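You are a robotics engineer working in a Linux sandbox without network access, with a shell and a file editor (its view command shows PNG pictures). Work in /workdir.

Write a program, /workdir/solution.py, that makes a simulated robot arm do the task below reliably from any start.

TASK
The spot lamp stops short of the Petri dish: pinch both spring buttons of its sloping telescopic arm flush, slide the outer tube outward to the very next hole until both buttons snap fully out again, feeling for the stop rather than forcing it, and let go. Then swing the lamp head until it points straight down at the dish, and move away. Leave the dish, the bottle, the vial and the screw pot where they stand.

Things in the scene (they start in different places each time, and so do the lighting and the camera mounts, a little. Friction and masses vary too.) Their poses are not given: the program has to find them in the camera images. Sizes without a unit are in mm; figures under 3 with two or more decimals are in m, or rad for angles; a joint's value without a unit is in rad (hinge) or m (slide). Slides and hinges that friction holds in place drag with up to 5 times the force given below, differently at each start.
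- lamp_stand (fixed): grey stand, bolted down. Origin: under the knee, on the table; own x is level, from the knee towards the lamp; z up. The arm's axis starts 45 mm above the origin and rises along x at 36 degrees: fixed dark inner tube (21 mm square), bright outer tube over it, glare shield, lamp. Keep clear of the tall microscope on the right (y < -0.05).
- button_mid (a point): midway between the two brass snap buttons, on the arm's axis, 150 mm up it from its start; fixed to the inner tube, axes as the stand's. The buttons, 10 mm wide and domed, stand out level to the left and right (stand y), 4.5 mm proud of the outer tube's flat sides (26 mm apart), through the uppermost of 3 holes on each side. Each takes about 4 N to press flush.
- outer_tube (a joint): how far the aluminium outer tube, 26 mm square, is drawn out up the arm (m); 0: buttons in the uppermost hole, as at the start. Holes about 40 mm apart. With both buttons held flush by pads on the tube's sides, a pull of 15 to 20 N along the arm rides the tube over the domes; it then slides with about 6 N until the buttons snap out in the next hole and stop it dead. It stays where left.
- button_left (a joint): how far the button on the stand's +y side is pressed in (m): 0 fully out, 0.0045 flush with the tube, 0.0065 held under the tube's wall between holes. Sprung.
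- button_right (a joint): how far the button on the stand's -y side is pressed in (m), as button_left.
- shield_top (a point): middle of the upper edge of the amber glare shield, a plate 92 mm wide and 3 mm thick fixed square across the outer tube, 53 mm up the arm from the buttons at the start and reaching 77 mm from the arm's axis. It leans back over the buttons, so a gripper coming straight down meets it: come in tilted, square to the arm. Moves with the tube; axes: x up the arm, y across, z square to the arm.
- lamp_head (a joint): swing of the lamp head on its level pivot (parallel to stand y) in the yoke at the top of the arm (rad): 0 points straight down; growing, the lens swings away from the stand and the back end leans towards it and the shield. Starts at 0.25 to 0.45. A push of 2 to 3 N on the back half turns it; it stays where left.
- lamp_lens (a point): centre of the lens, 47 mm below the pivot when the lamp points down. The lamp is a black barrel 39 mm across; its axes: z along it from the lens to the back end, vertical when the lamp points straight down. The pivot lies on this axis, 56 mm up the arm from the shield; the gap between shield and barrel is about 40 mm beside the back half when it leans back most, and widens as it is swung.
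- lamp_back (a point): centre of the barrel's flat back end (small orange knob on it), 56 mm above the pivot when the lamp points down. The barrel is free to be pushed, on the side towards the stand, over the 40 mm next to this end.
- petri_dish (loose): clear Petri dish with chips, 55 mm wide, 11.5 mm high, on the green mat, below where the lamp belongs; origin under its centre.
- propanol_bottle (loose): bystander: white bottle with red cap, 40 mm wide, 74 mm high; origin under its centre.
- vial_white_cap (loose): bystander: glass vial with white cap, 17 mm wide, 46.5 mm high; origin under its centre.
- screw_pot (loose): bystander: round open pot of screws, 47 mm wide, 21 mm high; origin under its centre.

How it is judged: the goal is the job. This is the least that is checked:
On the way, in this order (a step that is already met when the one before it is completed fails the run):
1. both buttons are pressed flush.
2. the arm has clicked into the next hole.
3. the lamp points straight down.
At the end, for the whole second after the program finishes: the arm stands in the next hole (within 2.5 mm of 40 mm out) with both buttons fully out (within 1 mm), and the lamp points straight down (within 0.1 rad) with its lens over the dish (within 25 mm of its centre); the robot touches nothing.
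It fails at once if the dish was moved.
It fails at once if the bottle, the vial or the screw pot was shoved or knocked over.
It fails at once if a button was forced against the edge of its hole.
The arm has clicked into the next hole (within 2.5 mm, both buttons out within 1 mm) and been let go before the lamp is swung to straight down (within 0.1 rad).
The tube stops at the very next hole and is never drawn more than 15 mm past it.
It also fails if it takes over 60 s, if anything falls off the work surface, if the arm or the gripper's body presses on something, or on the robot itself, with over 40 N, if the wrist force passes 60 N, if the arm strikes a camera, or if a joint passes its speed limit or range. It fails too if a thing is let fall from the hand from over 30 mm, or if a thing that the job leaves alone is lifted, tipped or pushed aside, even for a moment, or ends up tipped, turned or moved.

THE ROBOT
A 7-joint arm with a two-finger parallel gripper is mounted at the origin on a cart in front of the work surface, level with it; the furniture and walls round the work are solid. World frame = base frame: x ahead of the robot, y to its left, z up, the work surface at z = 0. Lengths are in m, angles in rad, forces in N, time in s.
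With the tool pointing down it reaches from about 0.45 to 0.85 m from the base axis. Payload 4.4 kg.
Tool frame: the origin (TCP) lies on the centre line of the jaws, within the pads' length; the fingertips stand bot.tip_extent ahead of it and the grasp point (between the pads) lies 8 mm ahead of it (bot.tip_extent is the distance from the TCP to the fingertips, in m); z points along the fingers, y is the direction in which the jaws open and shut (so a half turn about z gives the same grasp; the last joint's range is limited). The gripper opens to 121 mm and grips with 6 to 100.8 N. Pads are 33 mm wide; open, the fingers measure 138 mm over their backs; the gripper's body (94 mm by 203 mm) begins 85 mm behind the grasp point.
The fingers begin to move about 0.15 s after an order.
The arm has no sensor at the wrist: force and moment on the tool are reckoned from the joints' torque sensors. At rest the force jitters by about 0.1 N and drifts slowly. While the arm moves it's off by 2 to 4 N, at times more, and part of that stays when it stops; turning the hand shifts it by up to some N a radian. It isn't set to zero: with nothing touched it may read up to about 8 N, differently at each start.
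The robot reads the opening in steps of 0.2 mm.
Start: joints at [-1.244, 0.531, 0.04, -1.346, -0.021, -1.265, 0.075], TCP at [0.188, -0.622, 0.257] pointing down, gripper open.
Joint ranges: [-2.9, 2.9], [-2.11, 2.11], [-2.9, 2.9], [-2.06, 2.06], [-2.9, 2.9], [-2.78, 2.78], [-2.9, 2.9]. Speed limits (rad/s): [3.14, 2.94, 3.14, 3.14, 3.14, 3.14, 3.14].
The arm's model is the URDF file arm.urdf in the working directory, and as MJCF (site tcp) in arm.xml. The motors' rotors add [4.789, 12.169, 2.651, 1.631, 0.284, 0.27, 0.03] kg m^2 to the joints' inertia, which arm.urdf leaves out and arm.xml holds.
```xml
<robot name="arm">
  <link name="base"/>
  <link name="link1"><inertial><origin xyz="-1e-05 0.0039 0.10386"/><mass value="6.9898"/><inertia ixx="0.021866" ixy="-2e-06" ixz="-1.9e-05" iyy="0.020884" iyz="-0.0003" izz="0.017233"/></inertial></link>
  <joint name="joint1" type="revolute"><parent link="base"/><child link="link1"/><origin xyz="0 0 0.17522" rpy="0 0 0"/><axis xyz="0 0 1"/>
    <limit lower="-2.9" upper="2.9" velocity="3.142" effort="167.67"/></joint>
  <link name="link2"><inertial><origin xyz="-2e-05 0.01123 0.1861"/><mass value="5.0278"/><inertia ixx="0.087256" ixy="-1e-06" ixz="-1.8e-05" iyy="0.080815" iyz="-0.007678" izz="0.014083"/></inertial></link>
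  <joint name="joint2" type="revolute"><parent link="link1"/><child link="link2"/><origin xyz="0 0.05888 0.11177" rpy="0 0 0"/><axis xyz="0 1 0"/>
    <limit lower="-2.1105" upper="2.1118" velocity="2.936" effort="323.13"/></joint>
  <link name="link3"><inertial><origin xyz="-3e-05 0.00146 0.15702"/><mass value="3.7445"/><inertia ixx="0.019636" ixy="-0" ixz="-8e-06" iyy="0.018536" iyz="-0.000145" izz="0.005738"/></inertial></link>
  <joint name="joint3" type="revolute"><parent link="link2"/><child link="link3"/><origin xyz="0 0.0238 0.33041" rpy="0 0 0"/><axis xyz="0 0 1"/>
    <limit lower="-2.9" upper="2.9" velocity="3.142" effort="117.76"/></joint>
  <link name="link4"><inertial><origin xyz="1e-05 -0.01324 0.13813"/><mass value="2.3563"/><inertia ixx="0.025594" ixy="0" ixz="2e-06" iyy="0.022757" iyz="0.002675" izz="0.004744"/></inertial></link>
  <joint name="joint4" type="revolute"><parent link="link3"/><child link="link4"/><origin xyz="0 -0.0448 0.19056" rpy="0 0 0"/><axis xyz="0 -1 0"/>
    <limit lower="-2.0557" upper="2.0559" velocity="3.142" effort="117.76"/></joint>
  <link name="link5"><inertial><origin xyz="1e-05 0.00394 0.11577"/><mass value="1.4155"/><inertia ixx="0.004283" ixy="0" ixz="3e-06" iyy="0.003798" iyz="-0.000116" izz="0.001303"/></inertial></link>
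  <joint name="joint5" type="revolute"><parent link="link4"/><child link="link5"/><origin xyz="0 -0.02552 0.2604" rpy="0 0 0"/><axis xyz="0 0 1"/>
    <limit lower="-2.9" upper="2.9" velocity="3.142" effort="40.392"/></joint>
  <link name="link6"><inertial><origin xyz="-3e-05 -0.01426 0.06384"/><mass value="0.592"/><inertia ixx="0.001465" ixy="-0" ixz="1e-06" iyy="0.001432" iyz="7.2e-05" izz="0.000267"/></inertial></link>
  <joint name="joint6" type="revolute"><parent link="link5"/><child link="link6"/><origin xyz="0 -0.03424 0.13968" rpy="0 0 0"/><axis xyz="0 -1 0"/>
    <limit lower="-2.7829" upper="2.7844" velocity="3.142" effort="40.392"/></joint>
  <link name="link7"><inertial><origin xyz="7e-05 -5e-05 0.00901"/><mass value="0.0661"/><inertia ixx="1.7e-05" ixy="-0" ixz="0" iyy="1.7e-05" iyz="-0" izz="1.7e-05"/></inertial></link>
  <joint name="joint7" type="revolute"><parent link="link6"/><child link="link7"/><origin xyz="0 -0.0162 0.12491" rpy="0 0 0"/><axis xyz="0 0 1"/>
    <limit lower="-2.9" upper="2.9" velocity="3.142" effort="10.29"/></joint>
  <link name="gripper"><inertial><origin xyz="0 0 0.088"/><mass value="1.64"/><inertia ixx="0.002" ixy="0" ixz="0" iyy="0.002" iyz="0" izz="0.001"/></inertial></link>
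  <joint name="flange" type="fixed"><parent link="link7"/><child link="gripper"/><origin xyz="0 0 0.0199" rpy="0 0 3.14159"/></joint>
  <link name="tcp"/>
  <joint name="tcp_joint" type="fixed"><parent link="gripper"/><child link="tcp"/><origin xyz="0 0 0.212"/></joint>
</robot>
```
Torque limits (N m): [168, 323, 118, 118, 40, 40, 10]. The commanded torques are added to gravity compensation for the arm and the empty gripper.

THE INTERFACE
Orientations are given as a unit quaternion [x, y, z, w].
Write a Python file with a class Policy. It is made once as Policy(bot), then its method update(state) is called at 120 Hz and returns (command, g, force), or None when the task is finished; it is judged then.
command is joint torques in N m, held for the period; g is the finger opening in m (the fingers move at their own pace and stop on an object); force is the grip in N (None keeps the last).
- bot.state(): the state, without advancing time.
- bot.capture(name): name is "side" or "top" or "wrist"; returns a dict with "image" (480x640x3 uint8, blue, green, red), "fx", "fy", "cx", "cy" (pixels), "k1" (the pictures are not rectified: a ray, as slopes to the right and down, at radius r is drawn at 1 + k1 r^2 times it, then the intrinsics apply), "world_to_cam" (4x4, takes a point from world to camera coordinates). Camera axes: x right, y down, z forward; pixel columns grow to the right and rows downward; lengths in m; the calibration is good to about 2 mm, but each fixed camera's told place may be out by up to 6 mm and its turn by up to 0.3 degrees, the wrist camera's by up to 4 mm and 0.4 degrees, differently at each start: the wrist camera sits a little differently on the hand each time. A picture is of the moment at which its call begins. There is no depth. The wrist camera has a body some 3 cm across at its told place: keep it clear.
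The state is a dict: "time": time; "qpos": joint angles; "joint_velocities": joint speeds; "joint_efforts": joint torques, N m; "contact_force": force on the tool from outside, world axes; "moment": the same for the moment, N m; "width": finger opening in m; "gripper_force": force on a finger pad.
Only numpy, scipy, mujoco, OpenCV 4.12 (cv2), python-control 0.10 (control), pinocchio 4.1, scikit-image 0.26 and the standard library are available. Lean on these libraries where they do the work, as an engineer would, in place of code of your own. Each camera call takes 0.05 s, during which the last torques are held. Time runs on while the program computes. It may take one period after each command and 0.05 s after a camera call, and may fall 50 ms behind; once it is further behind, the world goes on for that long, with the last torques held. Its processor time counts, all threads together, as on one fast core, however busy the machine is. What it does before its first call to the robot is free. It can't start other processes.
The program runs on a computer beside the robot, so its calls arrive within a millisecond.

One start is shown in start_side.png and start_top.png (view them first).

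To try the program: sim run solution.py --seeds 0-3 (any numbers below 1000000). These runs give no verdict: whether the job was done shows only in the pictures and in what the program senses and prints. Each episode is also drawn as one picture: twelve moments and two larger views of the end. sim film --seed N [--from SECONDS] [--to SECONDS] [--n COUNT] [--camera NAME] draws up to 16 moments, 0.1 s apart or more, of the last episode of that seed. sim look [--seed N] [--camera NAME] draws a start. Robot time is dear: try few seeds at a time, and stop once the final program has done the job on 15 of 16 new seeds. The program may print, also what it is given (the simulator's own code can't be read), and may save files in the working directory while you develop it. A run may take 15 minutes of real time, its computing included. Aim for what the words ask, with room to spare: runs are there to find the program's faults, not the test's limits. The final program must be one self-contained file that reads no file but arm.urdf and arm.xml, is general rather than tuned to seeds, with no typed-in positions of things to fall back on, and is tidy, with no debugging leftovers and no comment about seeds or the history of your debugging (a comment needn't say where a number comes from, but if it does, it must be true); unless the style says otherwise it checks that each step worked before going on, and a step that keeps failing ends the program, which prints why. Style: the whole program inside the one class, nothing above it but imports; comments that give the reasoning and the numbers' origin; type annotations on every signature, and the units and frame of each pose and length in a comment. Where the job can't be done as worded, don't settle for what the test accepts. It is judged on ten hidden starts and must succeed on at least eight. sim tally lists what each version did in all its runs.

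View /workdir/start_side.png

View /workdir/start_top.png

```bash
cd /workdir; ls -la; cat arm.xml; sim --help; nproc; python -V
```

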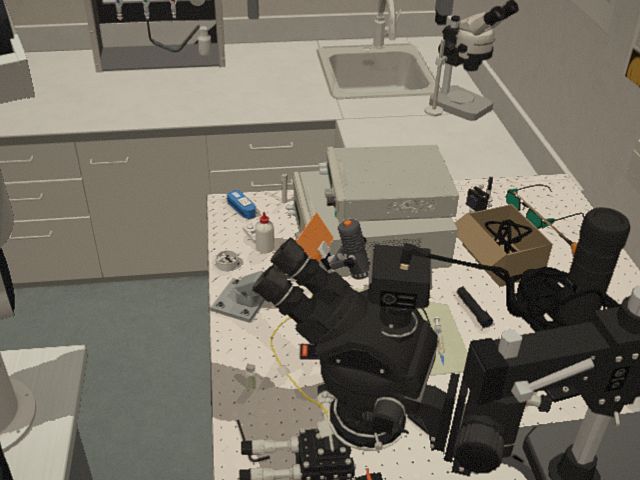

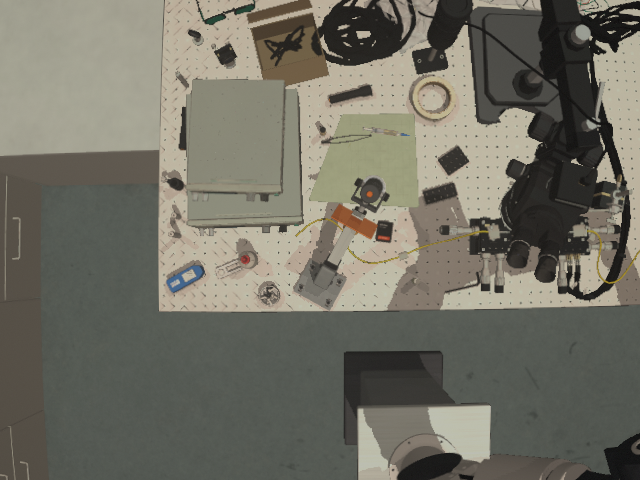

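```text
total 900
drwxr-xr-x  3 agent agent   4096 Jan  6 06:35 .
drwxr-xr-x 23 root  root    4096 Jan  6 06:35 ..
-rw-r--r--  1 agent agent   3484 Jan  1  1970 arm.urdf
-rw-r--r--  1 agent agent   2417 Jan  1  1970 arm.xml
drwxr-xr-x  2 agent agent   4096 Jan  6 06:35 pics
-rw-r--r--  1 agent agent 526193 Jan  1  1970 start_side.png
-rw-r--r--  1 agent agent 370410 Jan  1  1970 start_top.png
<mujoco model="arm">
  <compiler angle="radian" eulerseq="XYZ"/>
  <worldbody>
    <body name="link1" pos="0 0 0.17522" euler="0 0 0">
      <joint name="joint1" axis="0 0 1" range="-2.9 2.9" armature="4.79"/>
      <inertial pos="-1e-05 0.0039 0.10386" mass="6.9898" fullinertia="0.021866 0.020884 0.017233 -2e-06 -1.9e-05 -0.0003"/>
      <body name="link2" pos="0 0.05888 0.11177" euler="0 0 0">
        <joint name="joint2" axis="0 1 0" range="-2.1105 2.1118" armature="12.2"/>
        <inertial pos="-2e-05 0.01123 0.1861" mass="5.0278" fullinertia="0.087256 0.080815 0.014083 -1e-06 -1.8e-05 -0.007678"/>
        <body name="link3" pos="0 0.0238 0.33041" euler="0 0 0">
          <joint name="joint3" axis="0 0 1" range="-2.9 2.9" armature="2.65"/>
          <inertial pos="-3e-05 0.00146 0.15702" mass="3.7445" fullinertia="0.019636 0.018536 0.005738 -0 -8e-06 -0.000145"/>
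          <body name="link4" pos="0 -0.0448 0.19056" euler="0 0 0">
            <joint name="joint4" axis="0 -1 0" range="-2.0557 2.0559" armature="1.63"/>
            <inertial pos="1e-05 -0.01324 0.13813" mass="2.3563" fullinertia="0.025594 0.022757 0.004744 0 2e-06 0.002675"/>
            <body name="link5" pos="0 -0.02552 0.2604" euler="0 0 0">
              <joint name="joint5" axis="0 0 1" range="-2.9 2.9" armature="0.284"/>
              <inertial pos="1e-05 0.00394 0.11577" mass="1.4155" fullinertia="0.004283 0.003798 0.001303 0 3e-06 -0.000116"/>
              <body name="link6" pos="0 -0.03424 0.13968" euler="0 0 0">
                <joint name="joint6" axis="0 -1 0" range="-2.7829 2.7844" armature="0.27"/>
                <inertial pos="-3e-05 -0.01426 0.06384" mass="0.592" fullinertia="0.001465 0.001432 0.000267 -0 1e-06 7.2e-05"/>
                <body name="link7" pos="0 -0.0162 0.12491" euler="0 0 0">
                  <joint name="joint7" axis="0 0 1" range="-2.9 2.9" armature="0.0303"/>
                  <inertial pos="7e-05 -5e-05 0.00901" mass="0.0661" fullinertia="1.7e-05 1.7e-05 1.7e-05 -0 0 -0"/>
                  <body name="gripper" pos="0 0 0.0199" euler="0 0 3.14159">
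                    <inertial pos="0 0 0.088" mass="1.64" diaginertia="0.002 0.002 0.001"/>
                    <site name="tcp" pos="0 0 0.212"/>
                  </body>
                </body>
              </body>
            </body>
          </body>
        </body>
      </body>
    </body>
  </worldbody>
</mujoco>usage: sim [-h] {run,look,film,tally} ...

positional arguments:
  {run,look,film,tally}

options:
  -h, --help            show this help message and exit
4
Python 3.13.15
```

```bash
cd /workdir; sim run --help; sim look --help; sim film --help; ls pics; for s in 1 2 3; do sim look --seed $s --camera top; done; sim look --seed 1 --camera wrist; sim look --seed 1 --camera side; ls pics
```

```text
usage: sim run [-h] [--seeds SEEDS] [--film] program

positional arguments:
  program

options:
  -h, --help     show this help message and exit
  --seeds SEEDS
  --film
usage: sim look [-h] [--seed SEED] [--camera CAMERA]

options:
  -h, --help       show this help message and exit
  --seed SEED
  --camera CAMERA
usage: sim film [-h] [--seed SEED] [--from START] [--to STOP] [--n N]
                [--camera CAMERA]

options:
  -h, --help       show this help message and exit
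  --seed SEED
  --from START
  --to STOP
  --n N
  --camera CAMERA
picture: /workdir/pics/look_1.png
picture: /workdir/pics/look_2.png
picture: /workdir/pics/look_3.png
picture: /workdir/pics/look_4.png
picture: /workdir/pics/look_5.png
look_1.png
look_2.png
look_3.png
look_4.png
look_5.png
```

```bash
cd /workdir; python -c "
import cv2,numpy as np
ims=[cv2.imread(f'pics/look_{i}.png') for i in range(1,6)]
print([i.shape for i in ims])
ims=[cv2.imread('start_top.png')]+ims
a=np.vstack([np.hstack(ims[0:2]),np.hstack(ims[2:4]),np.hstack(ims[4:6])])
cv2.imwrite('m.png',a)
b=np.hstack([cv2.resize(i[130:330,220:440],None,fx=2.2,fy=2.2,interpolation=cv2.INTER_CUBIC) for i in ims[:4]])
cv2.imwrite('m2.png',b)
"
```

View /workdir/m.png

View /workdir/m2.png

```text
[(480, 640, 3), (480, 640, 3), (480, 640, 3), (480, 640, 3), (480, 640, 3)]
```

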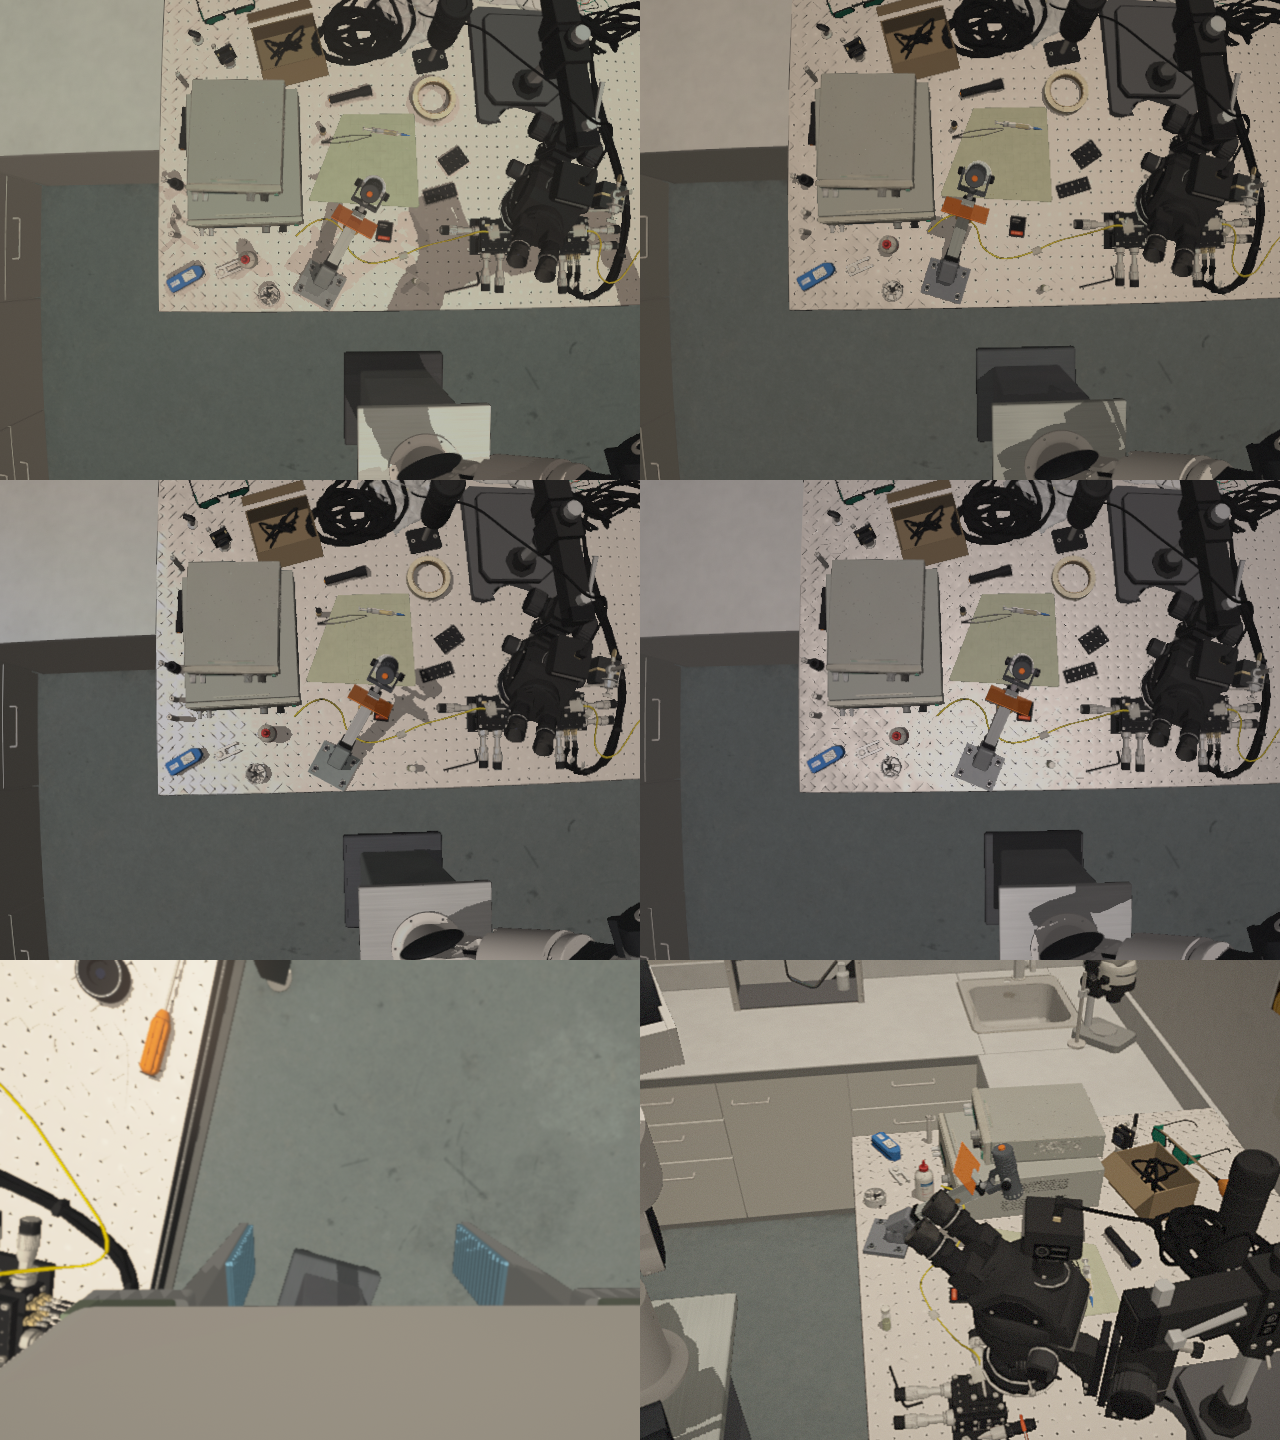

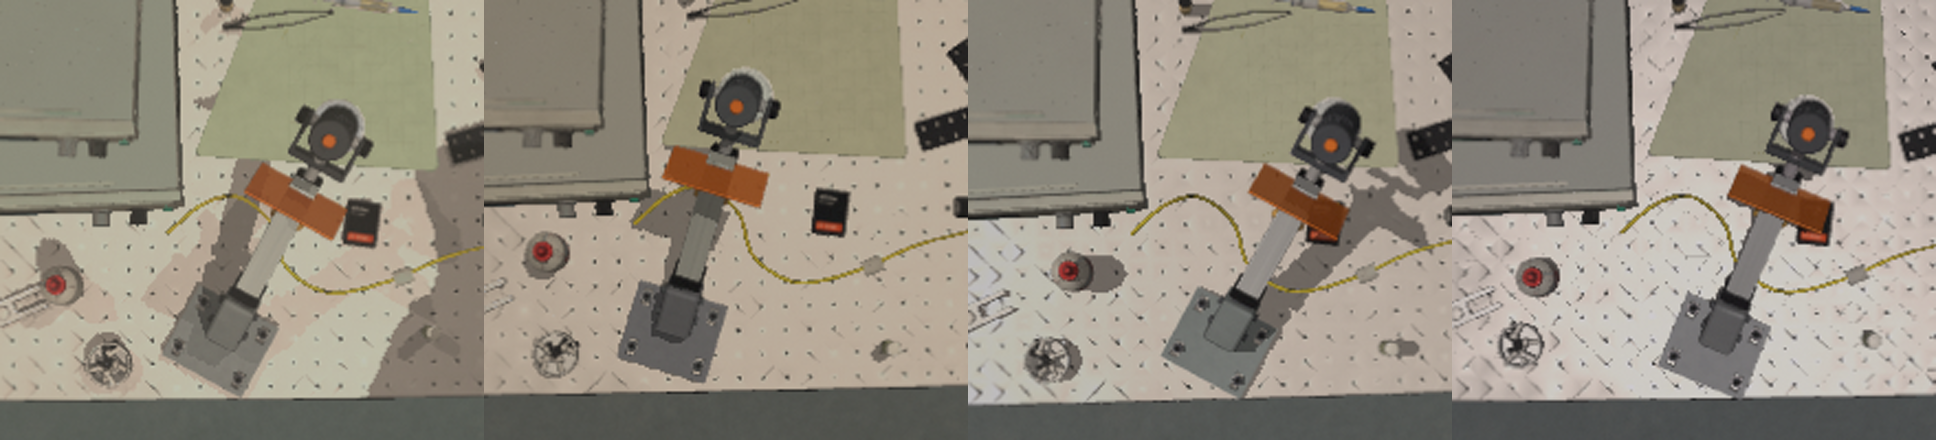

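```bash
cd /workdir; mkdir -p d; cat > info.py <<'E'
import numpy as np, pickle, os, time
class Policy:
    def __init__(s,bot):
        s.bot=bot
        print([a for a in dir(bot) if not a.startswith('_')], bot.tip_extent)
        st=bot.state(); print(st)
        c={n:bot.capture(n) for n in('side','top','wrist')}
        np.set_printoptions(precision=4,suppress=True)
        for n in c:
            print(n,{k:v for k,v in c[n].items() if k!='image'}); print(np.linalg.inv(c[n]['world_to_cam']))
        pickle.dump((st,c),open(f'd/info_{time.time():.0f}_{os.getpid()}.pkl','wb'))
        print(bot.state())
    def update(s,st): return None
E
sim run info.py --seeds 0-1; ls d pics
```

```text
seed 0: ran (1.45 s)
  peaks (forces smoothed over 0.04 s; joint_speed as a share of its limit): {'wrist_N': 0.04, 'joint_speed': 0.0}
  printed:
    ['Unreachable', 'capture', 'state', 'tip_extent'] 0.019
    {'time': 0.0, 'qpos': array([-1.24370379,  0.53187421,  0.0403708 , -1.34648019, -0.02127893,
           -1.26501099,  0.07540659]), 'joint_velocities': array([-1.20779379e-03, -5.00667000e-04, -9.95566435e-04, -3.98092177e-05,
            5.67194459e-04,  1.85199471e-03,  1.83451872e-04]), 'joint_efforts': array([ -2.16953302, -49.39635025,  -3.9741971 ,  19.38523301,
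            -2.02002187,   0.62014202,   0.15050919]), 'contact_force': array([ 2.38760495,  2.84149301, -4.6480273 ]), 'moment': array([ 0.47933322, -0.18443717,  0.13251205]), 'gripper_force': 0.0, 'width': 0.12111}
    side {'fx': 727.7524775096574, 'fy': 727.7524775096574, 'cx': 301.95383104707935, 'cy': 236.4487954212359, 'k1': -0.030893419219585872, 'world_to_cam': array([[ 0.9883, -0.1511, -0.0189, -0.5035],
           [-0.1082, -0.6094, -0.7855,  0.3153],
           [ 0.1071,  0.7783, -0.6186,  1.1882],
           [ 0.    ,  0.    ,  0.    ,  1.    ]])}
    [[ 0.9883 -0.1082  0.1071  0.4044]
     [-0.1511 -0.6094  0.7783 -0.8088]
     [-0.0189 -0.7855 -0.6186  0.9732]
     [ 0.      0.      0.      1.    ]]
    top {'fx': 643.2411218090574, 'fy': 643.2411218090574, 'cx': 327.4316118710684, 'cy': 237.62443735667108, 'k1': -0.21118185946028892, 'world_to_cam': array([[ 0.0027, -1.    ,  0.0015,  0.2329],
           [-0.9983, -0.0028, -0.0576,  0.5729],
           [ 0.0576, -0.0013, -0.9983,  1.4597],
           [ 0.    ,  0.    ,  0.    ,  1.    ]])}
    [[ 0.0027 -0.9983  0.0576  0.4872]
     [-1.     -0.0028 -0.0013  0.2364]
     [ 0.0015 -0.0576 -0.9983  1.4899]
     [ 0.      0.      0.      1.    ]]
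    wrist {'fx': 368.53722802195205, 'fy': 368.53722802195205, 'cx': 317.9101817198654, 'cy': 240.31684177736304, 'k1': -8.59525249752158e-05, 'world_to_cam': array([[-0.9578, -0.2874,  0.0008,  0.0252],
           [-0.2781,  0.9277,  0.2491,  0.5967],
           [-0.0724,  0.2384, -0.9685,  0.6168],
           [ 0.    ,  0.    ,  0.    ,  1.    ]])}
    [[-0.9578 -0.2781 -0.0724  0.2347]
     [-0.2874  0.9277  0.2384 -0.6934]
     [ 0.0008  0.2491 -0.9685  0.4487]
     [ 0.      0.      0.      1.    ]]
    {'time': 0.15, 'qpos': array([-1.2437,  0.5319,  0.0404, -1.3465, -0.0213, -1.265 ,  0.0754]), 'joint_velocities': array([-0.0003,  0.0007,  0.0004,  0.0008,  0.0001,  0.0003, -0.0005]), 'joint_efforts': array([ -2.1578, -49.3303,  -4.0131,  19.2932,  -2.0263,   0.5873,
             0.1391]), 'contact_force': array([ 2.3863,  2.874 , -4.7149]), 'moment': array([ 0.482, -0.186,  0.134]), 'gripper_force': 0.0, 'width': 0.12111}
seed 1: ran (1.45 s)
  peaks (forces smoothed over 0.04 s; joint_speed as a share of its limit): {'wrist_N': 0.04, 'joint_speed': 0.0}
  printed:
    ['Unreachable', 'capture', 'state', 'tip_extent'] 0.019
    {'time': 0.0, 'qpos': array([-1.24369947,  0.53187816,  0.04036478, -1.34648449, -0.02127771,
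           -1.26499958,  0.07539806]), 'joint_velocities': array([-1.03233974e-03, -5.50765121e-05,  1.29357253e-03,  9.98168388e-04,
            7.17805405e-04,  9.41251169e-04,  5.27198354e-04]), 'joint_efforts': array([ 7.71428912e-01, -4.77930471e+01, -1.90222522e+00,  1.62260115e+01,
           -8.17816828e-01, -5.44507916e-01,  9.36304729e-03]), 'contact_force': array([-0.05964066, -3.95481019, -1.23217319]), 'moment': array([ 0.00344046, -0.00376393, -0.0039331 ]), 'gripper_force': 0.0, 'width': 0.12111}
    side {'fx': 727.7524775096574, 'fy': 727.7524775096574, 'cx': 301.95383104707935, 'cy': 236.4487954212359, 'k1': -0.030893419219585872, 'world_to_cam': array([[ 0.9914, -0.1304, -0.0088, -0.5143],
           [-0.0905, -0.6369, -0.7656,  0.2891],
           [ 0.0942,  0.7598, -0.6433,  1.2119],
           [ 0.    ,  0.    ,  0.    ,  1.    ]])}
    [[ 0.9914 -0.0905  0.0942  0.422 ]
     [-0.1304 -0.6369  0.7598 -0.8038]
     [-0.0088 -0.7656 -0.6433  0.9964]
     [ 0.      0.      0.      1.    ]]
    top {'fx': 643.2411218090574, 'fy': 643.2411218090574, 'cx': 327.4316118710684, 'cy': 237.62443735667108, 'k1': -0.21118185946028892, 'world_to_cam': array([[-0.0193, -0.9998,  0.0058,  0.2265],
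           [-0.9993,  0.0191, -0.0334,  0.532 ],
           [ 0.0333, -0.0064, -0.9994,  1.4698],
           [ 0.    ,  0.    ,  0.    ,  1.    ]])}
    [[-0.0193 -0.9993  0.0333  0.487 ]
     [-0.9998  0.0191 -0.0064  0.2257]
     [ 0.0058 -0.0334 -0.9994  1.4854]
     [ 0.      0.      0.      1.    ]]
    wrist {'fx': 368.53722802195205, 'fy': 368.53722802195205, 'cx': 317.9101817198654, 'cy': 240.31684177736304, 'k1': -8.59525249752158e-05, 'world_to_cam': array([[-0.9578, -0.2874,  0.0008,  0.0252],
           [-0.2781,  0.9277,  0.2491,  0.5967],
           [-0.0724,  0.2384, -0.9685,  0.6168],
           [ 0.    ,  0.    ,  0.    ,  1.    ]])}
    [[-0.9578 -0.2781 -0.0724  0.2347]
     [-0.2874  0.9277  0.2384 -0.6934]
     [ 0.0008  0.2491 -0.9685  0.4487]
     [ 0.      0.      0.      1.    ]]
    {'time': 0.15, 'qpos': array([-1.2437,  0.5319,  0.0404, -1.3465, -0.0213, -1.265 ,  0.0754]), 'joint_velocities': array([ 0.0009,  0.0009, -0.0001, -0.0003,  0.0002,  0.0003,  0.0001]), 'joint_efforts': array([  0.8104, -47.7264,  -1.9115,  16.1074,  -0.828 ,  -0.5574,
            -0.0197]), 'contact_force': array([-0.0372, -3.9701, -1.2668]), 'moment': array([ 0.0054,  0.01  , -0.0022]), 'gripper_force': 0.0, 'width': 0.12111}
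2 run
d:
info_1799217356_1008.pkl
info_1799217357_1007.pkl

pics:
look_1.png
look_2.png
look_3.png
look_4.png
look_5.png
```

```bash
cd /workdir; cat > an.py <<'E'
import numpy as np, pickle, glob, mujoco, cv2
np.set_printoptions(precision=4,suppress=True)
m=mujoco.MjModel.from_xml_path('arm.xml'); d=mujoco.MjData(m)
def fk(q):
    d.qpos[:]=q; mujoco.mj_forward(m,d); T=np.eye(4); T[:3,:3]=d.site_xmat[0].reshape(3,3); T[:3,3]=d.site_xpos[0]; return T
def ray(c,uv):
    K=np.array([[c['fx'],0,c['cx']],[0,c['fy'],c['cy']],[0,0,1]])
    xy=cv2.undistortPoints(np.array([[uv]],float),K,np.array([c['k1'],0,0,0]))[0,0]
    T=np.linalg.inv(c['world_to_cam']); return T[:3,3],T[:3,:3]@np.r_[xy,1]
def onz(c,uv,z):
    o,r=ray(c,uv); return o+r*(z-o[2])/r[2]
if __name__=='__main__':
  for f in sorted(glob.glob('d/info*')):
    st,c=pickle.load(open(f,'rb'))
    T=fk(st['qpos']); print(T); print(np.linalg.inv(T)@np.linalg.inv(c['wrist']['world_to_cam']))
    print(d.xpos)
    if abs(c['top']['world_to_cam'][0,0]-.0027)<1e-3:
        t=c['top']
        for n,uv,z in [('base',(320,285),.01),('shield',(353,222),.22),('knob',(370,194),.25),('bottle',(245,259),.07),('eyepiece',(517,260),.4),('boxcorner',(283,190),.2),('edge',(400,310),0)]: print(n,onz(t,uv,z))
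        # triangulate
        for n,a,b in [('eyepiece1',(517,262),(285,250)),('eyepiece2',(546,273),(265,283)),('knob',(370,194),(348,223)),('box',(283,190),(336,200)),('cam',(575,185),(400,255))]:
            o1,r1=ray(t,a);o2,r2=ray(c['side'],b); s=np.linalg.lstsq(np.c_[r1,-r2],o2-o1,rcond=None)[0]; print(n,o1+s[0]*r1,o2+s[1]*r2)
E
python an.py
```

```text
[[ 0.2888 -0.9574 -0.0003  0.1876]
 [-0.9574 -0.2888  0.0013 -0.622 ]
 [-0.0014 -0.0001 -1.      0.2568]
 [ 0.      0.      0.      1.    ]]
[[-0.0014 -0.9688 -0.2478  0.0817]
 [ 1.     -0.0016  0.0005 -0.0245]
 [-0.0009 -0.2478  0.9688 -0.192 ]
 [ 0.      0.      0.      1.    ]]
[[ 0.      0.      0.    ]
 [ 0.      0.      0.1752]
 [ 0.0558  0.0189  0.287 ]
 [ 0.1321 -0.1321  0.5718]
 [ 0.1213 -0.2395  0.7351]
 [ 0.1868 -0.4801  0.6558]
 [ 0.2028 -0.6166  0.6136]
 [ 0.1877 -0.6223  0.4887]
 [ 0.1877 -0.6223  0.4688]]
[[ 0.2888 -0.9574 -0.0003  0.1876]
 [-0.9574 -0.2888  0.0013 -0.622 ]
 [-0.0014 -0.0001 -1.      0.2568]
 [ 0.      0.      0.      1.    ]]
[[-0.0014 -0.9688 -0.2478  0.0817]
 [ 1.     -0.0016  0.0005 -0.0245]
 [-0.0009 -0.2478  0.9688 -0.192 ]
 [ 0.      0.      0.      1.    ]]
[[ 0.      0.      0.    ]
 [ 0.      0.      0.1752]
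 [ 0.0558  0.0189  0.287 ]
 [ 0.1321 -0.1321  0.5718]
 [ 0.1213 -0.2395  0.7351]
 [ 0.1868 -0.4801  0.6558]
 [ 0.2028 -0.6166  0.6136]
 [ 0.1877 -0.6223  0.4887]
 [ 0.1877 -0.6223  0.4688]]
base [0.4636 0.2513 0.01  ]
shield [0.5917 0.1842 0.22  ]
knob [0.6439 0.1523 0.25  ]
bottle [0.5212 0.417  0.07  ]
eyepiece [ 0.5123 -0.0927  0.4   ]
boxcorner [0.6579 0.3248 0.2   ]
edge [0.4056 0.0658 0.    ]
eyepiece1 [ 0.5091 -0.0964  0.3876] [ 0.4805 -0.0943  0.3864]
eyepiece2 [ 0.4896 -0.1508  0.3839] [ 0.4486 -0.1488  0.3831]
knob [0.6464 0.151  0.2297] [0.6164 0.1545 0.2257]
box [0.6642 0.3281 0.1522] [0.6303 0.3317 0.1479]
cam [ 0.639  -0.187   0.4388] [ 0.605  -0.1821  0.4319]
```

```bash
cd /workdir; cat > ik.py <<'E'
from an import *
from scipy.optimize import least_squares
from scipy.spatial.transform import Rotation as Ro
lo,hi=m.jnt_range.T
def ik(p,R,q0,w):
    def r(q):
        T=fk(q); return np.r_[(T[:3,3]-p)*100,Ro.from_matrix(T[:3,:3]@R.T).as_rotvec()*30,w(q)]
    s=least_squares(r,q0,bounds=(lo-.5,hi+.5)); return s.x
a=np.radians(36)
for x,y,yaw in [(0.4636,0.251,-.5),(0.45,0.21,-.55),(0.45,0.21,-.25),(.47,.27,-.28),(.44,.2,-.4)]:
    Rz=Ro.from_euler('z',yaw).as_matrix(); u=Rz@[np.cos(a),0,np.sin(a)]; n=Rz@[-np.sin(a),0,np.cos(a)]
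    B=np.array([x,y,.045])+.15*u; R=np.c_[u,np.cross(-n,u),-n]
    print(x,y,yaw)
    for q3 in (-1,-.5,0,.5,1):
      for back,s in ((0.0,0),(.05,0),(.12,0)):
        q=ik(B+back*n+s*u,R,np.array([.5-q3*.5,.4,q3,-1.9,0,-.3,0]),lambda q:[q[2]-q3])
        print('  ',back,q)
E
python ik.py
```

```text
0.4636 0.251 -0.5
   0.0 [ 1.3125  0.9617 -1.     -1.8429  0.4881 -0.3991  0.7648]
   0.05 [ 1.394   0.8635 -1.     -1.8658  0.2627 -0.4556  0.9772]
   0.12 [ 1.5116  0.7252 -1.     -1.8689  0.0116 -0.5836  1.2153]
   0.0 [ 1.0483  0.6385 -0.5    -2.0369 -0.8364 -0.386   1.934 ]
   0.05 [ 1.1225  0.5517 -0.5    -2.0237 -0.7363 -0.5039  1.8485]
   0.12 [ 1.2284  0.4386 -0.5    -1.9877 -0.6555 -0.6831  1.7879]
   0.0 [ 0.6598  0.4917 -0.     -2.1332 -1.2227 -0.6104  2.2306]
   0.05 [ 0.7316  0.4104 -0.     -2.1206 -1.0697 -0.6841  2.115 ]
   0.12 [ 0.8312  0.3072 -0.     -2.0807 -0.9013 -0.8157  1.9912]
   0.0 [ 0.2729  0.4557  0.5    -2.2165 -1.3455 -0.819   2.3324]
   0.05 [ 0.334   0.3648  0.5    -2.2065 -1.1939 -0.848   2.2343]
   0.12 [ 0.4187  0.251   0.5    -2.1676 -1.0002 -0.9247  2.1016]
   0.0 [-0.0761  0.5192  1.     -2.2832 -1.3898 -1.0636  2.3959]
   0.05 [-0.031   0.4012  1.     -2.2752 -1.2436 -1.0378  2.3229]
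   0.12 [ 0.0282  0.2514  1.     -2.238  -1.0373 -1.0414  2.1946]
0.45 0.21 -0.55
   0.0 [ 1.2892  0.9284 -1.     -1.9223  0.484  -0.3517  0.7577]
   0.05 [ 1.3793  0.8227 -1.     -1.949   0.2108 -0.4108  1.0221]
   0.12 [ 1.5099  0.6711 -1.     -1.9524 -0.0739 -0.5569  1.2992]
   0.0 [ 1.0021  0.5949 -0.5    -2.125  -0.9674 -0.3651  2.0587]
   0.05 [ 1.087   0.5044 -0.5    -2.1071 -0.8189 -0.4897  1.933 ]
   0.12 [ 1.2053  0.3853 -0.5    -2.0649 -0.7066 -0.6819  1.8491]
   0.0 [ 0.604   0.4527 -0.     -2.2139 -1.2842 -0.5948  2.299 ]
   0.05 [ 0.6834  0.3669 -0.     -2.1989 -1.1071 -0.6689  2.1651]
   0.12 [ 0.7928  0.2585 -0.     -2.1541 -0.9158 -0.8067  2.0247]
   0.0 [ 0.2118  0.4151  0.5    -2.2954 -1.375  -0.7933  2.3829]
   0.05 [ 0.2782  0.3187  0.5    -2.283  -1.2055 -0.8194  2.2701]
   0.12 [ 0.3693  0.1987  0.5    -2.2391 -0.9901 -0.8987  2.1191]
   0.0 [-0.1413  0.4687  1.     -2.3613 -1.3927 -1.0201  2.4394]
   0.05 [-0.0939  0.3424  1.     -2.3508 -1.2323 -0.9864  2.3516]
   0.12 [-0.033   0.1828  1.     -2.3082 -1.0032 -0.9869  2.1982]
0.45 0.21 -0.25
   0.0 [ 1.2553  0.8739 -1.     -1.9294  0.9455 -0.2824  0.0141]
   0.05 [ 1.3603  0.7676 -1.     -1.9816  0.5442 -0.2765  0.413 ]
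   0.12 [ 1.5187  0.5886 -1.     -2.0463 -0.0413 -0.3536  0.9909]
   0.0 [ 1.157   0.7045 -0.7404 -2.1188 -0.5568 -0.0473  1.4486]
   0.05 [ 1.029   0.45   -0.5    -2.2019 -1.1649 -0.2782  1.9624]
   0.12 [ 1.1703  0.3062 -0.5    -2.1768 -0.8834 -0.474   1.7231]
   0.0 [ 1.1535  0.7016 -0.7375 -2.1203 -0.5811 -0.048   1.47  ]
   0.05 [ 0.6113  0.3232 -0.     -2.2827 -1.3851 -0.471   2.1187]
   0.12 [ 0.73    0.1883 -0.     -2.2617 -1.0753 -0.5882  1.8733]
   0.0 [ 1.1494  0.6981 -0.7342 -2.1222 -0.6119 -0.0488  1.4972]
   0.05 [ 0.202   0.2763  0.5    -2.3622 -1.4362 -0.619   2.1749]
   0.12 [ 0.2892  0.1245  0.5    -2.3439 -1.1275 -0.6587  1.944 ]
   0.0 [-0.2032  0.445   1.     -2.4158 -1.5982 -0.8543  2.3087]
   0.05 [-0.1717  0.2921  1.     -2.4272 -1.4245 -0.7762  2.2175]
   0.12 [-0.1306  0.0851  1.     -2.4108 -1.1145 -0.7098  1.9987]
0.47 0.27 -0.28
   0.0 [ 1.3078  0.9488 -1.     -1.8168  0.7282 -0.3542  0.3572]
   0.05 [ 1.3925  0.8496 -1.     -1.8565  0.4563 -0.3768  0.6137]
   0.12 [ 1.5189  0.7003 -1.     -1.892   0.0982 -0.4631  0.9533]
   0.0 [ 1.0384  0.6333 -0.5    -2.0496 -1.008  -0.2549  1.9111]
   0.05 [ 1.1153  0.5408 -0.5    -2.0468 -0.8379 -0.3661  1.7573]
   0.12 [ 1.2232  0.4132 -0.5    -2.028  -0.7237 -0.5418  1.6612]
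   0.0 [ 0.6465  0.491  -0.     -2.139  -1.3852 -0.4985  2.1826]
   0.05 [ 0.7158  0.4017 -0.     -2.142  -1.201  -0.5575  2.0378]
   0.12 [ 0.8145  0.2843 -0.     -2.1209 -0.9889 -0.6755  1.8735]
   0.0 [ 0.2626  0.4584  0.5    -2.2194 -1.4803 -0.717   2.2459]
   0.05 [ 0.317   0.3582  0.5    -2.2255 -1.3164 -0.7284  2.139 ]
   0.12 [ 0.3955  0.2276  0.5    -2.2067 -1.0878 -0.7824  1.978 ]
   0.0 [-0.0825  0.5261  1.     -2.2844 -1.5058 -0.9708  2.2758]
   0.05 [-0.0471  0.3959  1.     -2.2923 -1.3555 -0.9244  2.2066]
   0.12 [-0.0002  0.2227  1.     -2.2759 -1.1209 -0.8934  2.0618]
0.44 0.2 -0.4
   0.0 [ 1.2822  0.888  -1.     -1.9614  0.7001 -0.2797  0.3951]
   0.05 [ 1.3857  0.7778 -1.     -2.0088  0.3111 -0.3062  0.7812]
   0.12 [ 1.5371  0.6009 -1.     -2.0437 -0.1367 -0.4377  1.2221]
   0.0 [ 0.9578  0.5511 -0.5    -2.2049 -1.319  -0.2615  2.2329]
   0.05 [ 1.0628  0.4547 -0.5    -2.1932 -1.0197 -0.379   1.9737]
   0.12 [ 1.1996  0.319  -0.5    -2.1578 -0.8231 -0.5798  1.8163]
   0.0 [ 0.5596  0.4206 -0.     -2.2818 -1.4905 -0.504   2.3362]
   0.05 [ 0.6454  0.3242 -0.     -2.2778 -1.261  -0.5632  2.1579]
   0.12 [ 0.7657  0.1991 -0.     -2.2431 -1.0044 -0.6948  1.9627]
   0.0 [ 0.168   0.3847  0.5    -2.3604 -1.5252 -0.6996  2.3692]
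   0.05 [ 0.2342  0.2752  0.5    -2.3588 -1.3273 -0.7058  2.2341]
   0.12 [ 0.3282  0.1355  0.5    -2.3258 -1.0557 -0.7672  2.036 ]
   0.0 [-0.1836  0.4332  1.     -2.4248 -1.5033 -0.9177  2.3919]
   0.05 [-0.1421  0.2884  1.     -2.4248 -1.3265 -0.8566  2.2936]
   0.12 [-0.089   0.0993  1.     -2.3932 -1.0434 -0.8224  2.0937]
```

```bash
cd /workdir; for s in 4 5 6 7 8 9 10 11; do sim look --seed $s --camera top; done >/dev/null; cat > t1.py <<'E'
import cv2,numpy as np
fs=['start_top.png']+[f'pics/look_{i}.png' for i in (1,2,3,6,7,8,9,10,11,12,13)]
out=[]
for f in fs:
    im=cv2.imread(f); h=cv2.cvtColor(im,cv2.COLOR_BGR2HSV)
    mk=cv2.inRange(h,(6,150,70),(17,255,255))
    n,l,st,c=cv2.connectedComponentsWithStats(mk)
    print(f,[(int(st[i,4]),tuple(c[i].round().astype(int).tolist()),np.median(h[l==i],0).astype(int).tolist()) for i in range(1,n) if st[i,4]>5])
    v=im.copy(); v[mk>0]=(255,0,255)
    out.append(cv2.resize(v[140:320,230:450],None,fx=2,fy=2,interpolation=0))
cv2.imwrite('m.png',np.vstack([np.hstack(out[i:i+4]) for i in (0,4,8)]))
E
python t1.py
```

View /workdir/m.png

```text
start_top.png [(27, (369, 194), [11, 187, 181]), (625, (354, 222), [11, 167, 143]), (39, (383, 237), [6, 164, 165])]
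pics/look_1.png [(31, (334, 178), [11, 201, 166]), (667, (325, 210), [12, 197, 134]), (51, (376, 232), [6, 179, 145])]
pics/look_2.png [(31, (385, 196), [11, 201, 161]), (635, (371, 222), [11, 189, 113])]
pics/look_3.png [(32, (382, 190), [11, 196, 164]), (677, (370, 222), [11, 196, 113])]
pics/look_6.png [(138, (288, 2), [14, 190, 116]), (29, (373, 203), [13, 198, 166]), (644, (358, 230), [12, 192, 141]), (43, (378, 251), [6, 181, 140])]
pics/look_7.png [(46, (294, 1), [13, 191, 97]), (29, (357, 196), [12, 203, 163]), (599, (345, 220), [11, 192, 140]), (46, (380, 243), [7, 177, 159])]
pics/look_8.png [(23, (377, 189), [14, 166, 153]), (493, (360, 217), [10, 152, 130])]
pics/look_9.png [(31, (348, 188), [13, 199, 150]), (652, (333, 216), [12, 192, 117]), (44, (370, 234), [6, 177, 142])]
pics/look_10.png [(55, (288, 1), [13, 193, 107]), (29, (337, 194), [15, 197, 171]), (614, (328, 224), [11, 196, 141]), (45, (378, 244), [7, 180, 165])]
pics/look_11.png [(30, (379, 185), [13, 196, 161]), (587, (368, 214), [12, 194, 141]), (47, (388, 242), [6, 176, 141])]
pics/look_12.png [(26, (376, 191), [10, 193, 170]), (571, (362, 216), [10, 168, 135]), (25, (370, 238), [6, 158, 174])]
pics/look_13.png [(149, (304, 2), [13, 188, 87]), (30, (382, 213), [11, 203, 149]), (666, (367, 239), [11, 191, 131])]
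```

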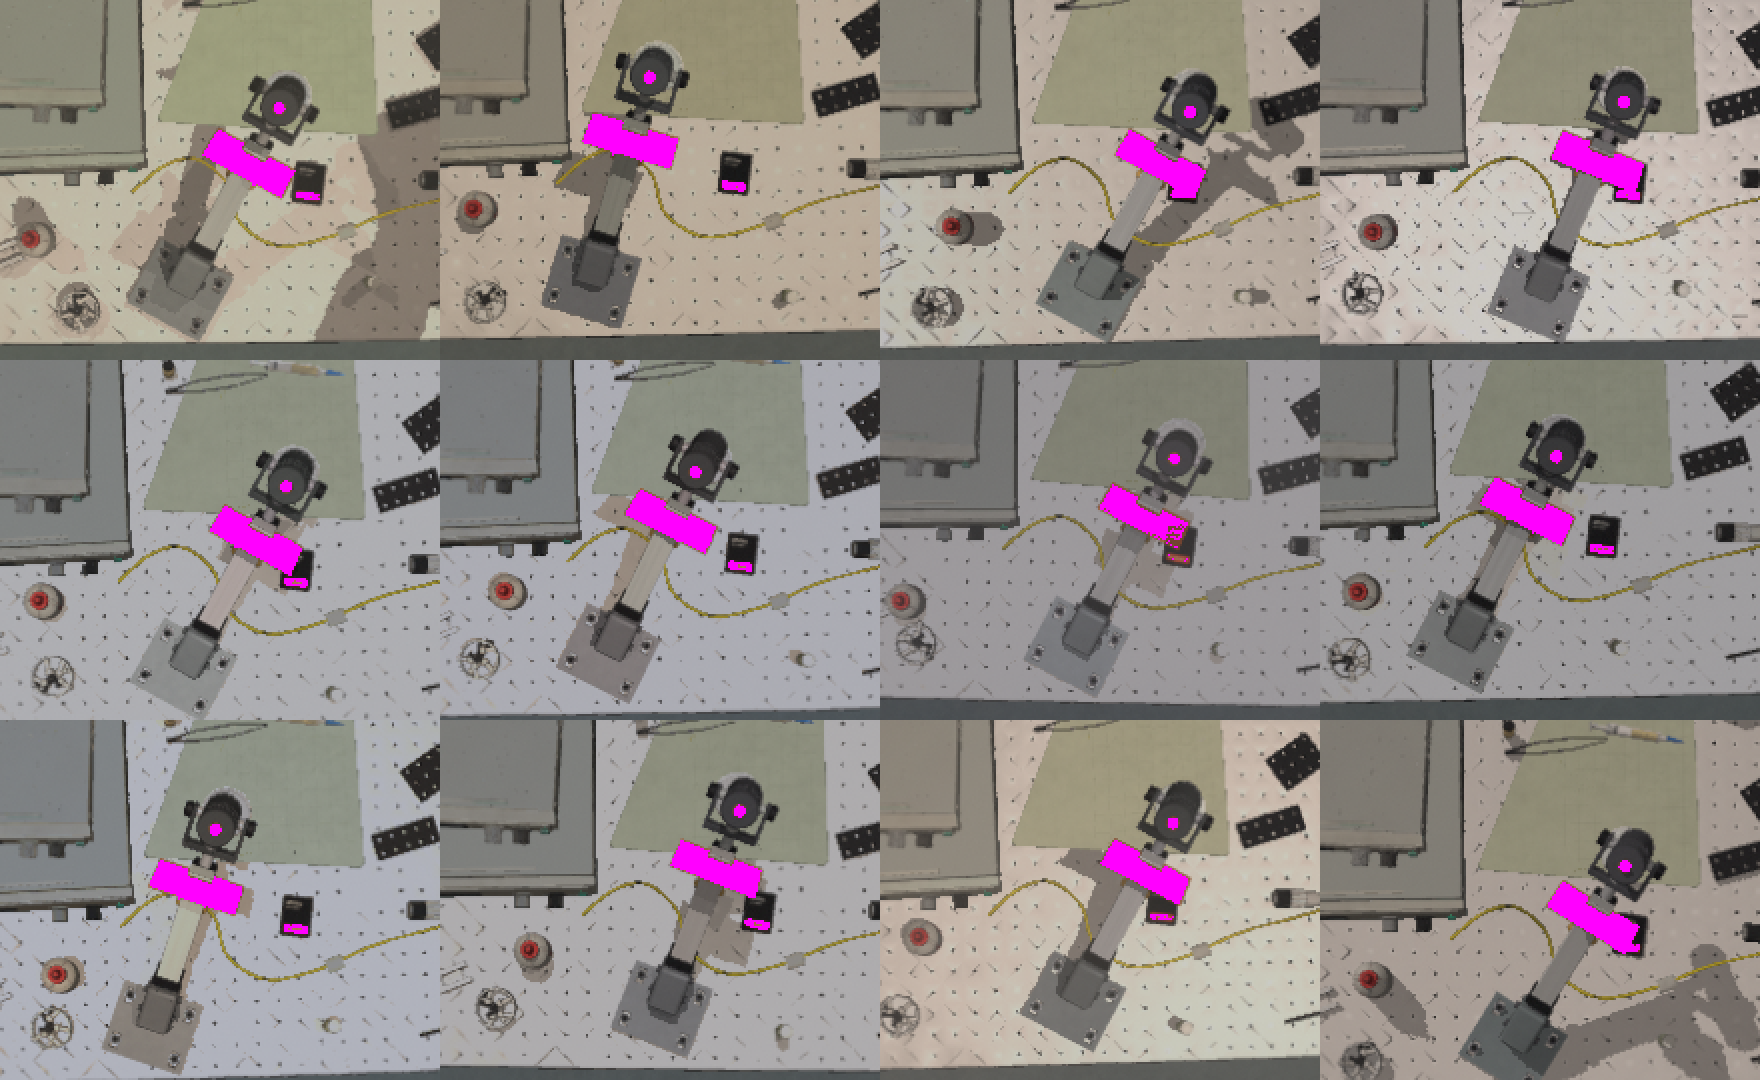

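```bash
cd /workdir; cat > ex1.py <<'E'
import numpy as np, pickle, os, time, cv2, mujoco
from scipy.spatial.transform import Rotation as Ro
class Policy:
    def __init__(s,bot):
        s.m=mujoco.MjModel.from_xml_path('arm.xml'); s.d=mujoco.MjData(s.m)
        s.bot=bot; s.st=bot.state(); s.qr=s.st['qpos'].copy(); s.vr=np.zeros(7); s.ar=np.zeros(7); s.I=np.zeros(7)
        s.g=.121; s.f=20; s.log=[]; s.pics=[]; s.gen=s.run()
    def kin(s,q):
        s.d.qpos[:]=q; mujoco.mj_kinematics(s.m,s.d); mujoco.mj_comPos(s.m,s.d)
        J=np.zeros((6,7)); mujoco.mj_jacSite(s.m,s.d,J[:3],J[3:],0)
        return s.d.site_xpos[0].copy(),s.d.site_xmat[0].reshape(3,3).copy(),J
    def ik(s,p,R,q,n=30):
        q=q.copy(); fr=[0,1,3,4,5,6]
        for _ in range(n):
            p0,R0,J=s.kin(q); e=np.r_[p-p0,Ro.from_matrix(R@R0.T).as_rotvec()]
            if np.abs(e).max()<1e-6: break
            dq=np.linalg.solve(J[:,fr],e); q[fr]+=dq*min(1,.3/np.abs(dq).max())
        return q
    def update(s,st):
        s.st=st
        try: next(s.gen)
        except StopIteration:
            pickle.dump((s.log,s.pics),open(f'd/ex_{time.time():.0f}_{os.getpid()}.pkl','wb')); return None
        q,v=st['qpos'],st['joint_velocities']
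        s.d.qpos[:]=q; s.d.qvel[:]=s.vr; s.m.opt.gravity[:]=0; mujoco.mj_forward(s.m,s.d)
        M=np.zeros((7,7)); mujoco.mj_fullM(s.m,s.d,M) if False else None
        for i in range(7):
            e=np.zeros(7);e[i]=1;mujoco.mj_mulM(s.m,s.d,M[i],e)
        w=25.; e=s.qr-q
        s.I+=M@(w*w*e)*4/120
        tau=M@(s.ar+w*w*e+2*.8*w*(s.vr-v))+s.d.qfrc_bias+s.I
        s.log.append(np.r_[st['time'],q,v,s.qr,tau,st['contact_force'],st['moment'],st['width'],st['gripper_force'],s.I,st['joint_efforts']])
        return tau,s.g,s.f
    def mj(s,q1,T):
        q0=s.qr.copy(); t0=s.st['time']; print(round(t0,2),q1.round(2))
        while True:
            x=min(1,(s.st['time']-t0)/T)
            s.qr=q0+(q1-q0)*(10*x**3-15*x**4+6*x**5); s.vr=(q1-q0)*30*x*x*(1-x)**2/T; s.ar=(q1-q0)*60*x*(1-x)*(1-2*x)/T/T
            yield
            if x>=1: return
    def wait(s,T):
        t0=s.st['time']
        while s.st['time']<t0+T: yield
    def snap(s,n='wrist'):
        c=s.bot.capture(n); s.pics.append((n,dict(s.st),c)); return c
    def onz(s,c,uv,z):
        K=np.array([[c['fx'],0,c['cx']],[0,c['fy'],c['cy']],[0,0,1]])
        xy=cv2.undistortPoints(np.array([[uv]],float),K,np.array([c['k1'],0,0,0]))[0,0]
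        T=np.linalg.inv(c['world_to_cam']); r=T[:3,:3]@np.r_[xy,1]; return T[:3,3]+r*(z-T[2,3])/r[2]
    def run(s):
        c=s.snap('top'); h=cv2.cvtColor(c['image'],cv2.COLOR_BGR2HSV)
        n,l,st,ce=cv2.connectedComponentsWithStats(cv2.inRange(h,(8,140,70),(18,255,255)))
        i=1+np.argmax(st[1:,4]); S=s.onz(c,ce[i],.195)
        ks=[s.onz(c,ce[j],.25) for j in range(1,n) if 15<st[j,4]<50 and abs(st[j,2]-st[j,3])<3]
        k=min(ks,key=lambda k:abs(np.linalg.norm((k-S)[:2])-.05)); yaw=np.arctan2(*(k-S)[1::-1])
        Rz=Ro.from_euler('z',yaw).as_matrix(); O=np.r_[S[:2],0]-Rz[:,0]*.141; print(O,yaw,k-S)
        a=np.radians(36); u=Rz@[np.cos(a),0,np.sin(a)]; n=Rz@[-np.sin(a),0,np.cos(a)]
        B=O+[0,0,.045]+.15*u; R=np.c_[u,np.cross(-n,u),-n]
        yield
        yield from s.mj(np.array([-1.1,-.15,0,-1.5,0,-1.6,0]),1.5)
        q0=np.array([1.5,.8,-1.25,-1.8,.5,-.6,.6])
        yield from s.mj(np.array([.9,.1,-.6,-1.5,0,-1.3,0.3]),2.)
        X,Y,Z=Rz.T
        P=O+[0,0,.045]+.259*u
        Rd=np.c_[X,-Y,-Z]; Rs=np.c_[Y,X,-Z]
        for p,Rr,T in [(B+.13*n,R,1.8),(B+.06*n,R,1.0),(B+.13*n,R,.8),(B+.17*Z-.02*X,Rd,1.5),(P+.14*Z,Rs,1.8)]:
            yield from s.mj(s.ik(p,Rr,q0),T); yield from s.wait(.4); s.snap(); yield
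        s.g=0; yield from s.wait(1.2); s.snap(); s.snap('side'); yield
E
cat > chk.py <<'E'
from ex1 import *
class B:
    def state(s): return {'qpos':np.zeros(7)}
s=Policy(B()); np.set_printoptions(precision=2,suppress=True)
q0=np.array([1.5,.8,-1.25,-1.8,.5,-.6,.6])
for x,y,yaw in [(0.4636,0.251,-.5),(0.44,0.21,-.25),(.5,.29,-.6)]:
    Rz=Ro.from_euler('z',yaw).as_matrix();O=np.array([x,y,0])
    a=np.radians(36); u=Rz@[np.cos(a),0,np.sin(a)]; n=Rz@[-np.sin(a),0,np.cos(a)]
    Bm=O+[0,0,.045]+.15*u; R=np.c_[u,np.cross(-n,u),-n];X,Y,Z=Rz.T
    P=O+[0,0,.045]+.259*u;Rd=np.c_[X,-Y,-Z]; Rs=np.c_[Y,X,-Z]
    for p,Rr in [(Bm+.13*n,R),(Bm,R),(Bm+.04*u,R),(Bm+.17*Z-.02*X,Rd),(P+.14*Z,Rs),(P+.14*Z,np.c_[-Y,-X,-Z])]:
        q=s.ik(p,Rr,q0);J=s.kin(q)[2];print(q,np.linalg.svd(J[:,[0,1,3,4,5,6]])[1][-1].round(3),s.d.xpos[4])
qs=[np.array([-1.244, 0.531, 0.04, -1.346, -0.021, -1.265, 0.075]),np.array([-1.1,-.15,0,-1.5,0,-1.6,0]),np.array([.9,.1,-.6,-1.5,0,-1.3,0.3]),s.ik(Bm+.13*n,R,q0)]
for a,b in zip(qs,qs[1:]):
    for t in np.linspace(0,1,6): print(s.kin(a+(b-a)*t)[0],s.d.xpos[6])
E
python chk.py; python -c "import mujoco;print(mujoco.__version__, mujoco.mj_fullM.__doc__)"
```

```text
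[ 1.57  0.91 -1.25 -1.8   0.47 -0.67  0.81] 0.161 [-0.07  0.39  0.64]
[ 1.35  1.15 -1.25 -1.78  0.99 -0.59  0.34] 0.142 [0.04 0.46 0.54]
[ 1.28  1.12 -1.25 -1.73  0.94 -0.6   0.33] 0.151 [0.06 0.45 0.55]
[ 0.93  0.89 -1.25 -1.23  0.83 -1.55  0.32] 0.21 [0.17 0.34 0.65]
[ 0.66  0.96 -1.25 -0.93  0.9  -1.71 -1.29] 0.177 [0.28 0.3  0.62]
[ 0.66  0.96 -1.25 -0.93  0.9  -1.71  1.85] 0.177 [0.28 0.3  0.62]
[ 1.62  0.77 -1.25 -1.98  0.56 -0.46  0.44] 0.088 [-0.08  0.33  0.69]
[ 1.32  1.06 -1.25 -1.92  1.35 -0.52 -0.31] 0.105 [0.04 0.44 0.58]
[ 1.26  1.03 -1.25 -1.85  1.26 -0.54 -0.26] 0.115 [0.07 0.42 0.59]
[ 0.94  0.86 -1.25 -1.29  0.8  -1.52  0.04] 0.213 [0.16 0.34 0.66]
[ 0.67  0.96 -1.25 -0.94  0.9  -1.7  -1.53] 0.178 [0.27 0.3  0.62]
[ 0.67  0.96 -1.25 -0.94  0.9  -1.7   1.61] 0.178 [0.27 0.3  0.62]
[ 1.49  1.01 -1.25 -1.62  0.49 -0.81  0.91] 0.228 [-0.03  0.42  0.6 ]
[ 1.31  1.21 -1.25 -1.64  0.85 -0.69  0.61] 0.185 [0.05 0.47 0.51]
[ 1.25  1.18 -1.25 -1.59  0.82 -0.7   0.58] 0.192 [0.08 0.46 0.53]
[ 0.89  0.94 -1.25 -1.11  0.88 -1.6   0.47] 0.2 [0.2  0.35 0.63]
[ 0.62  1.   -1.25 -0.82  0.95 -1.75 -1.13] 0.164 [0.3 0.3 0.6]
[ 0.62  1.   -1.25 -0.82  0.95 -1.75  2.01] 0.164 [0.3 0.3 0.6]
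[ 0.19 -0.62  0.26] [ 0.2  -0.62  0.61]
[ 0.19 -0.58  0.33] [ 0.2  -0.56  0.69]
[ 0.18 -0.53  0.4 ] [ 0.19 -0.5   0.75]
[ 0.17 -0.48  0.45] [ 0.17 -0.43  0.81]
[ 0.16 -0.42  0.5 ] [ 0.15 -0.36  0.85]
[ 0.14 -0.36  0.54] [ 0.12 -0.29  0.89]
[ 0.14 -0.36  0.54] [ 0.12 -0.29  0.89]
[ 0.25 -0.32  0.52] [ 0.21 -0.26  0.87]
[ 0.34 -0.26  0.5 ] [ 0.29 -0.21  0.85]
[ 0.42 -0.16  0.49] [ 0.35 -0.12  0.84]
[ 0.47 -0.03  0.47] [ 0.39 -0.01  0.82]
[0.48 0.1  0.46] [0.38 0.11 0.81]
[0.48 0.1  0.46] [0.38 0.11 0.81]
[0.5  0.15 0.39] [0.42 0.18 0.74]
[0.51 0.19 0.33] [0.43 0.24 0.67]
[0.52 0.22 0.28] [0.42 0.3  0.61]
[0.53 0.24 0.25] [0.4  0.35 0.56]
[0.54 0.26 0.24] [0.36 0.4  0.52]
3.10.0 mj_fullM(m: mujoco._structs.MjModel, d: mujoco._structs.MjData, dst: typing.Annotated[numpy.typing.NDArray[numpy.float64], "[m, n]", "flags.writeable", "flags.c_contiguous"]) -> None

Convert sparse inertia matrix into full (i.e. dense) matrix.
```

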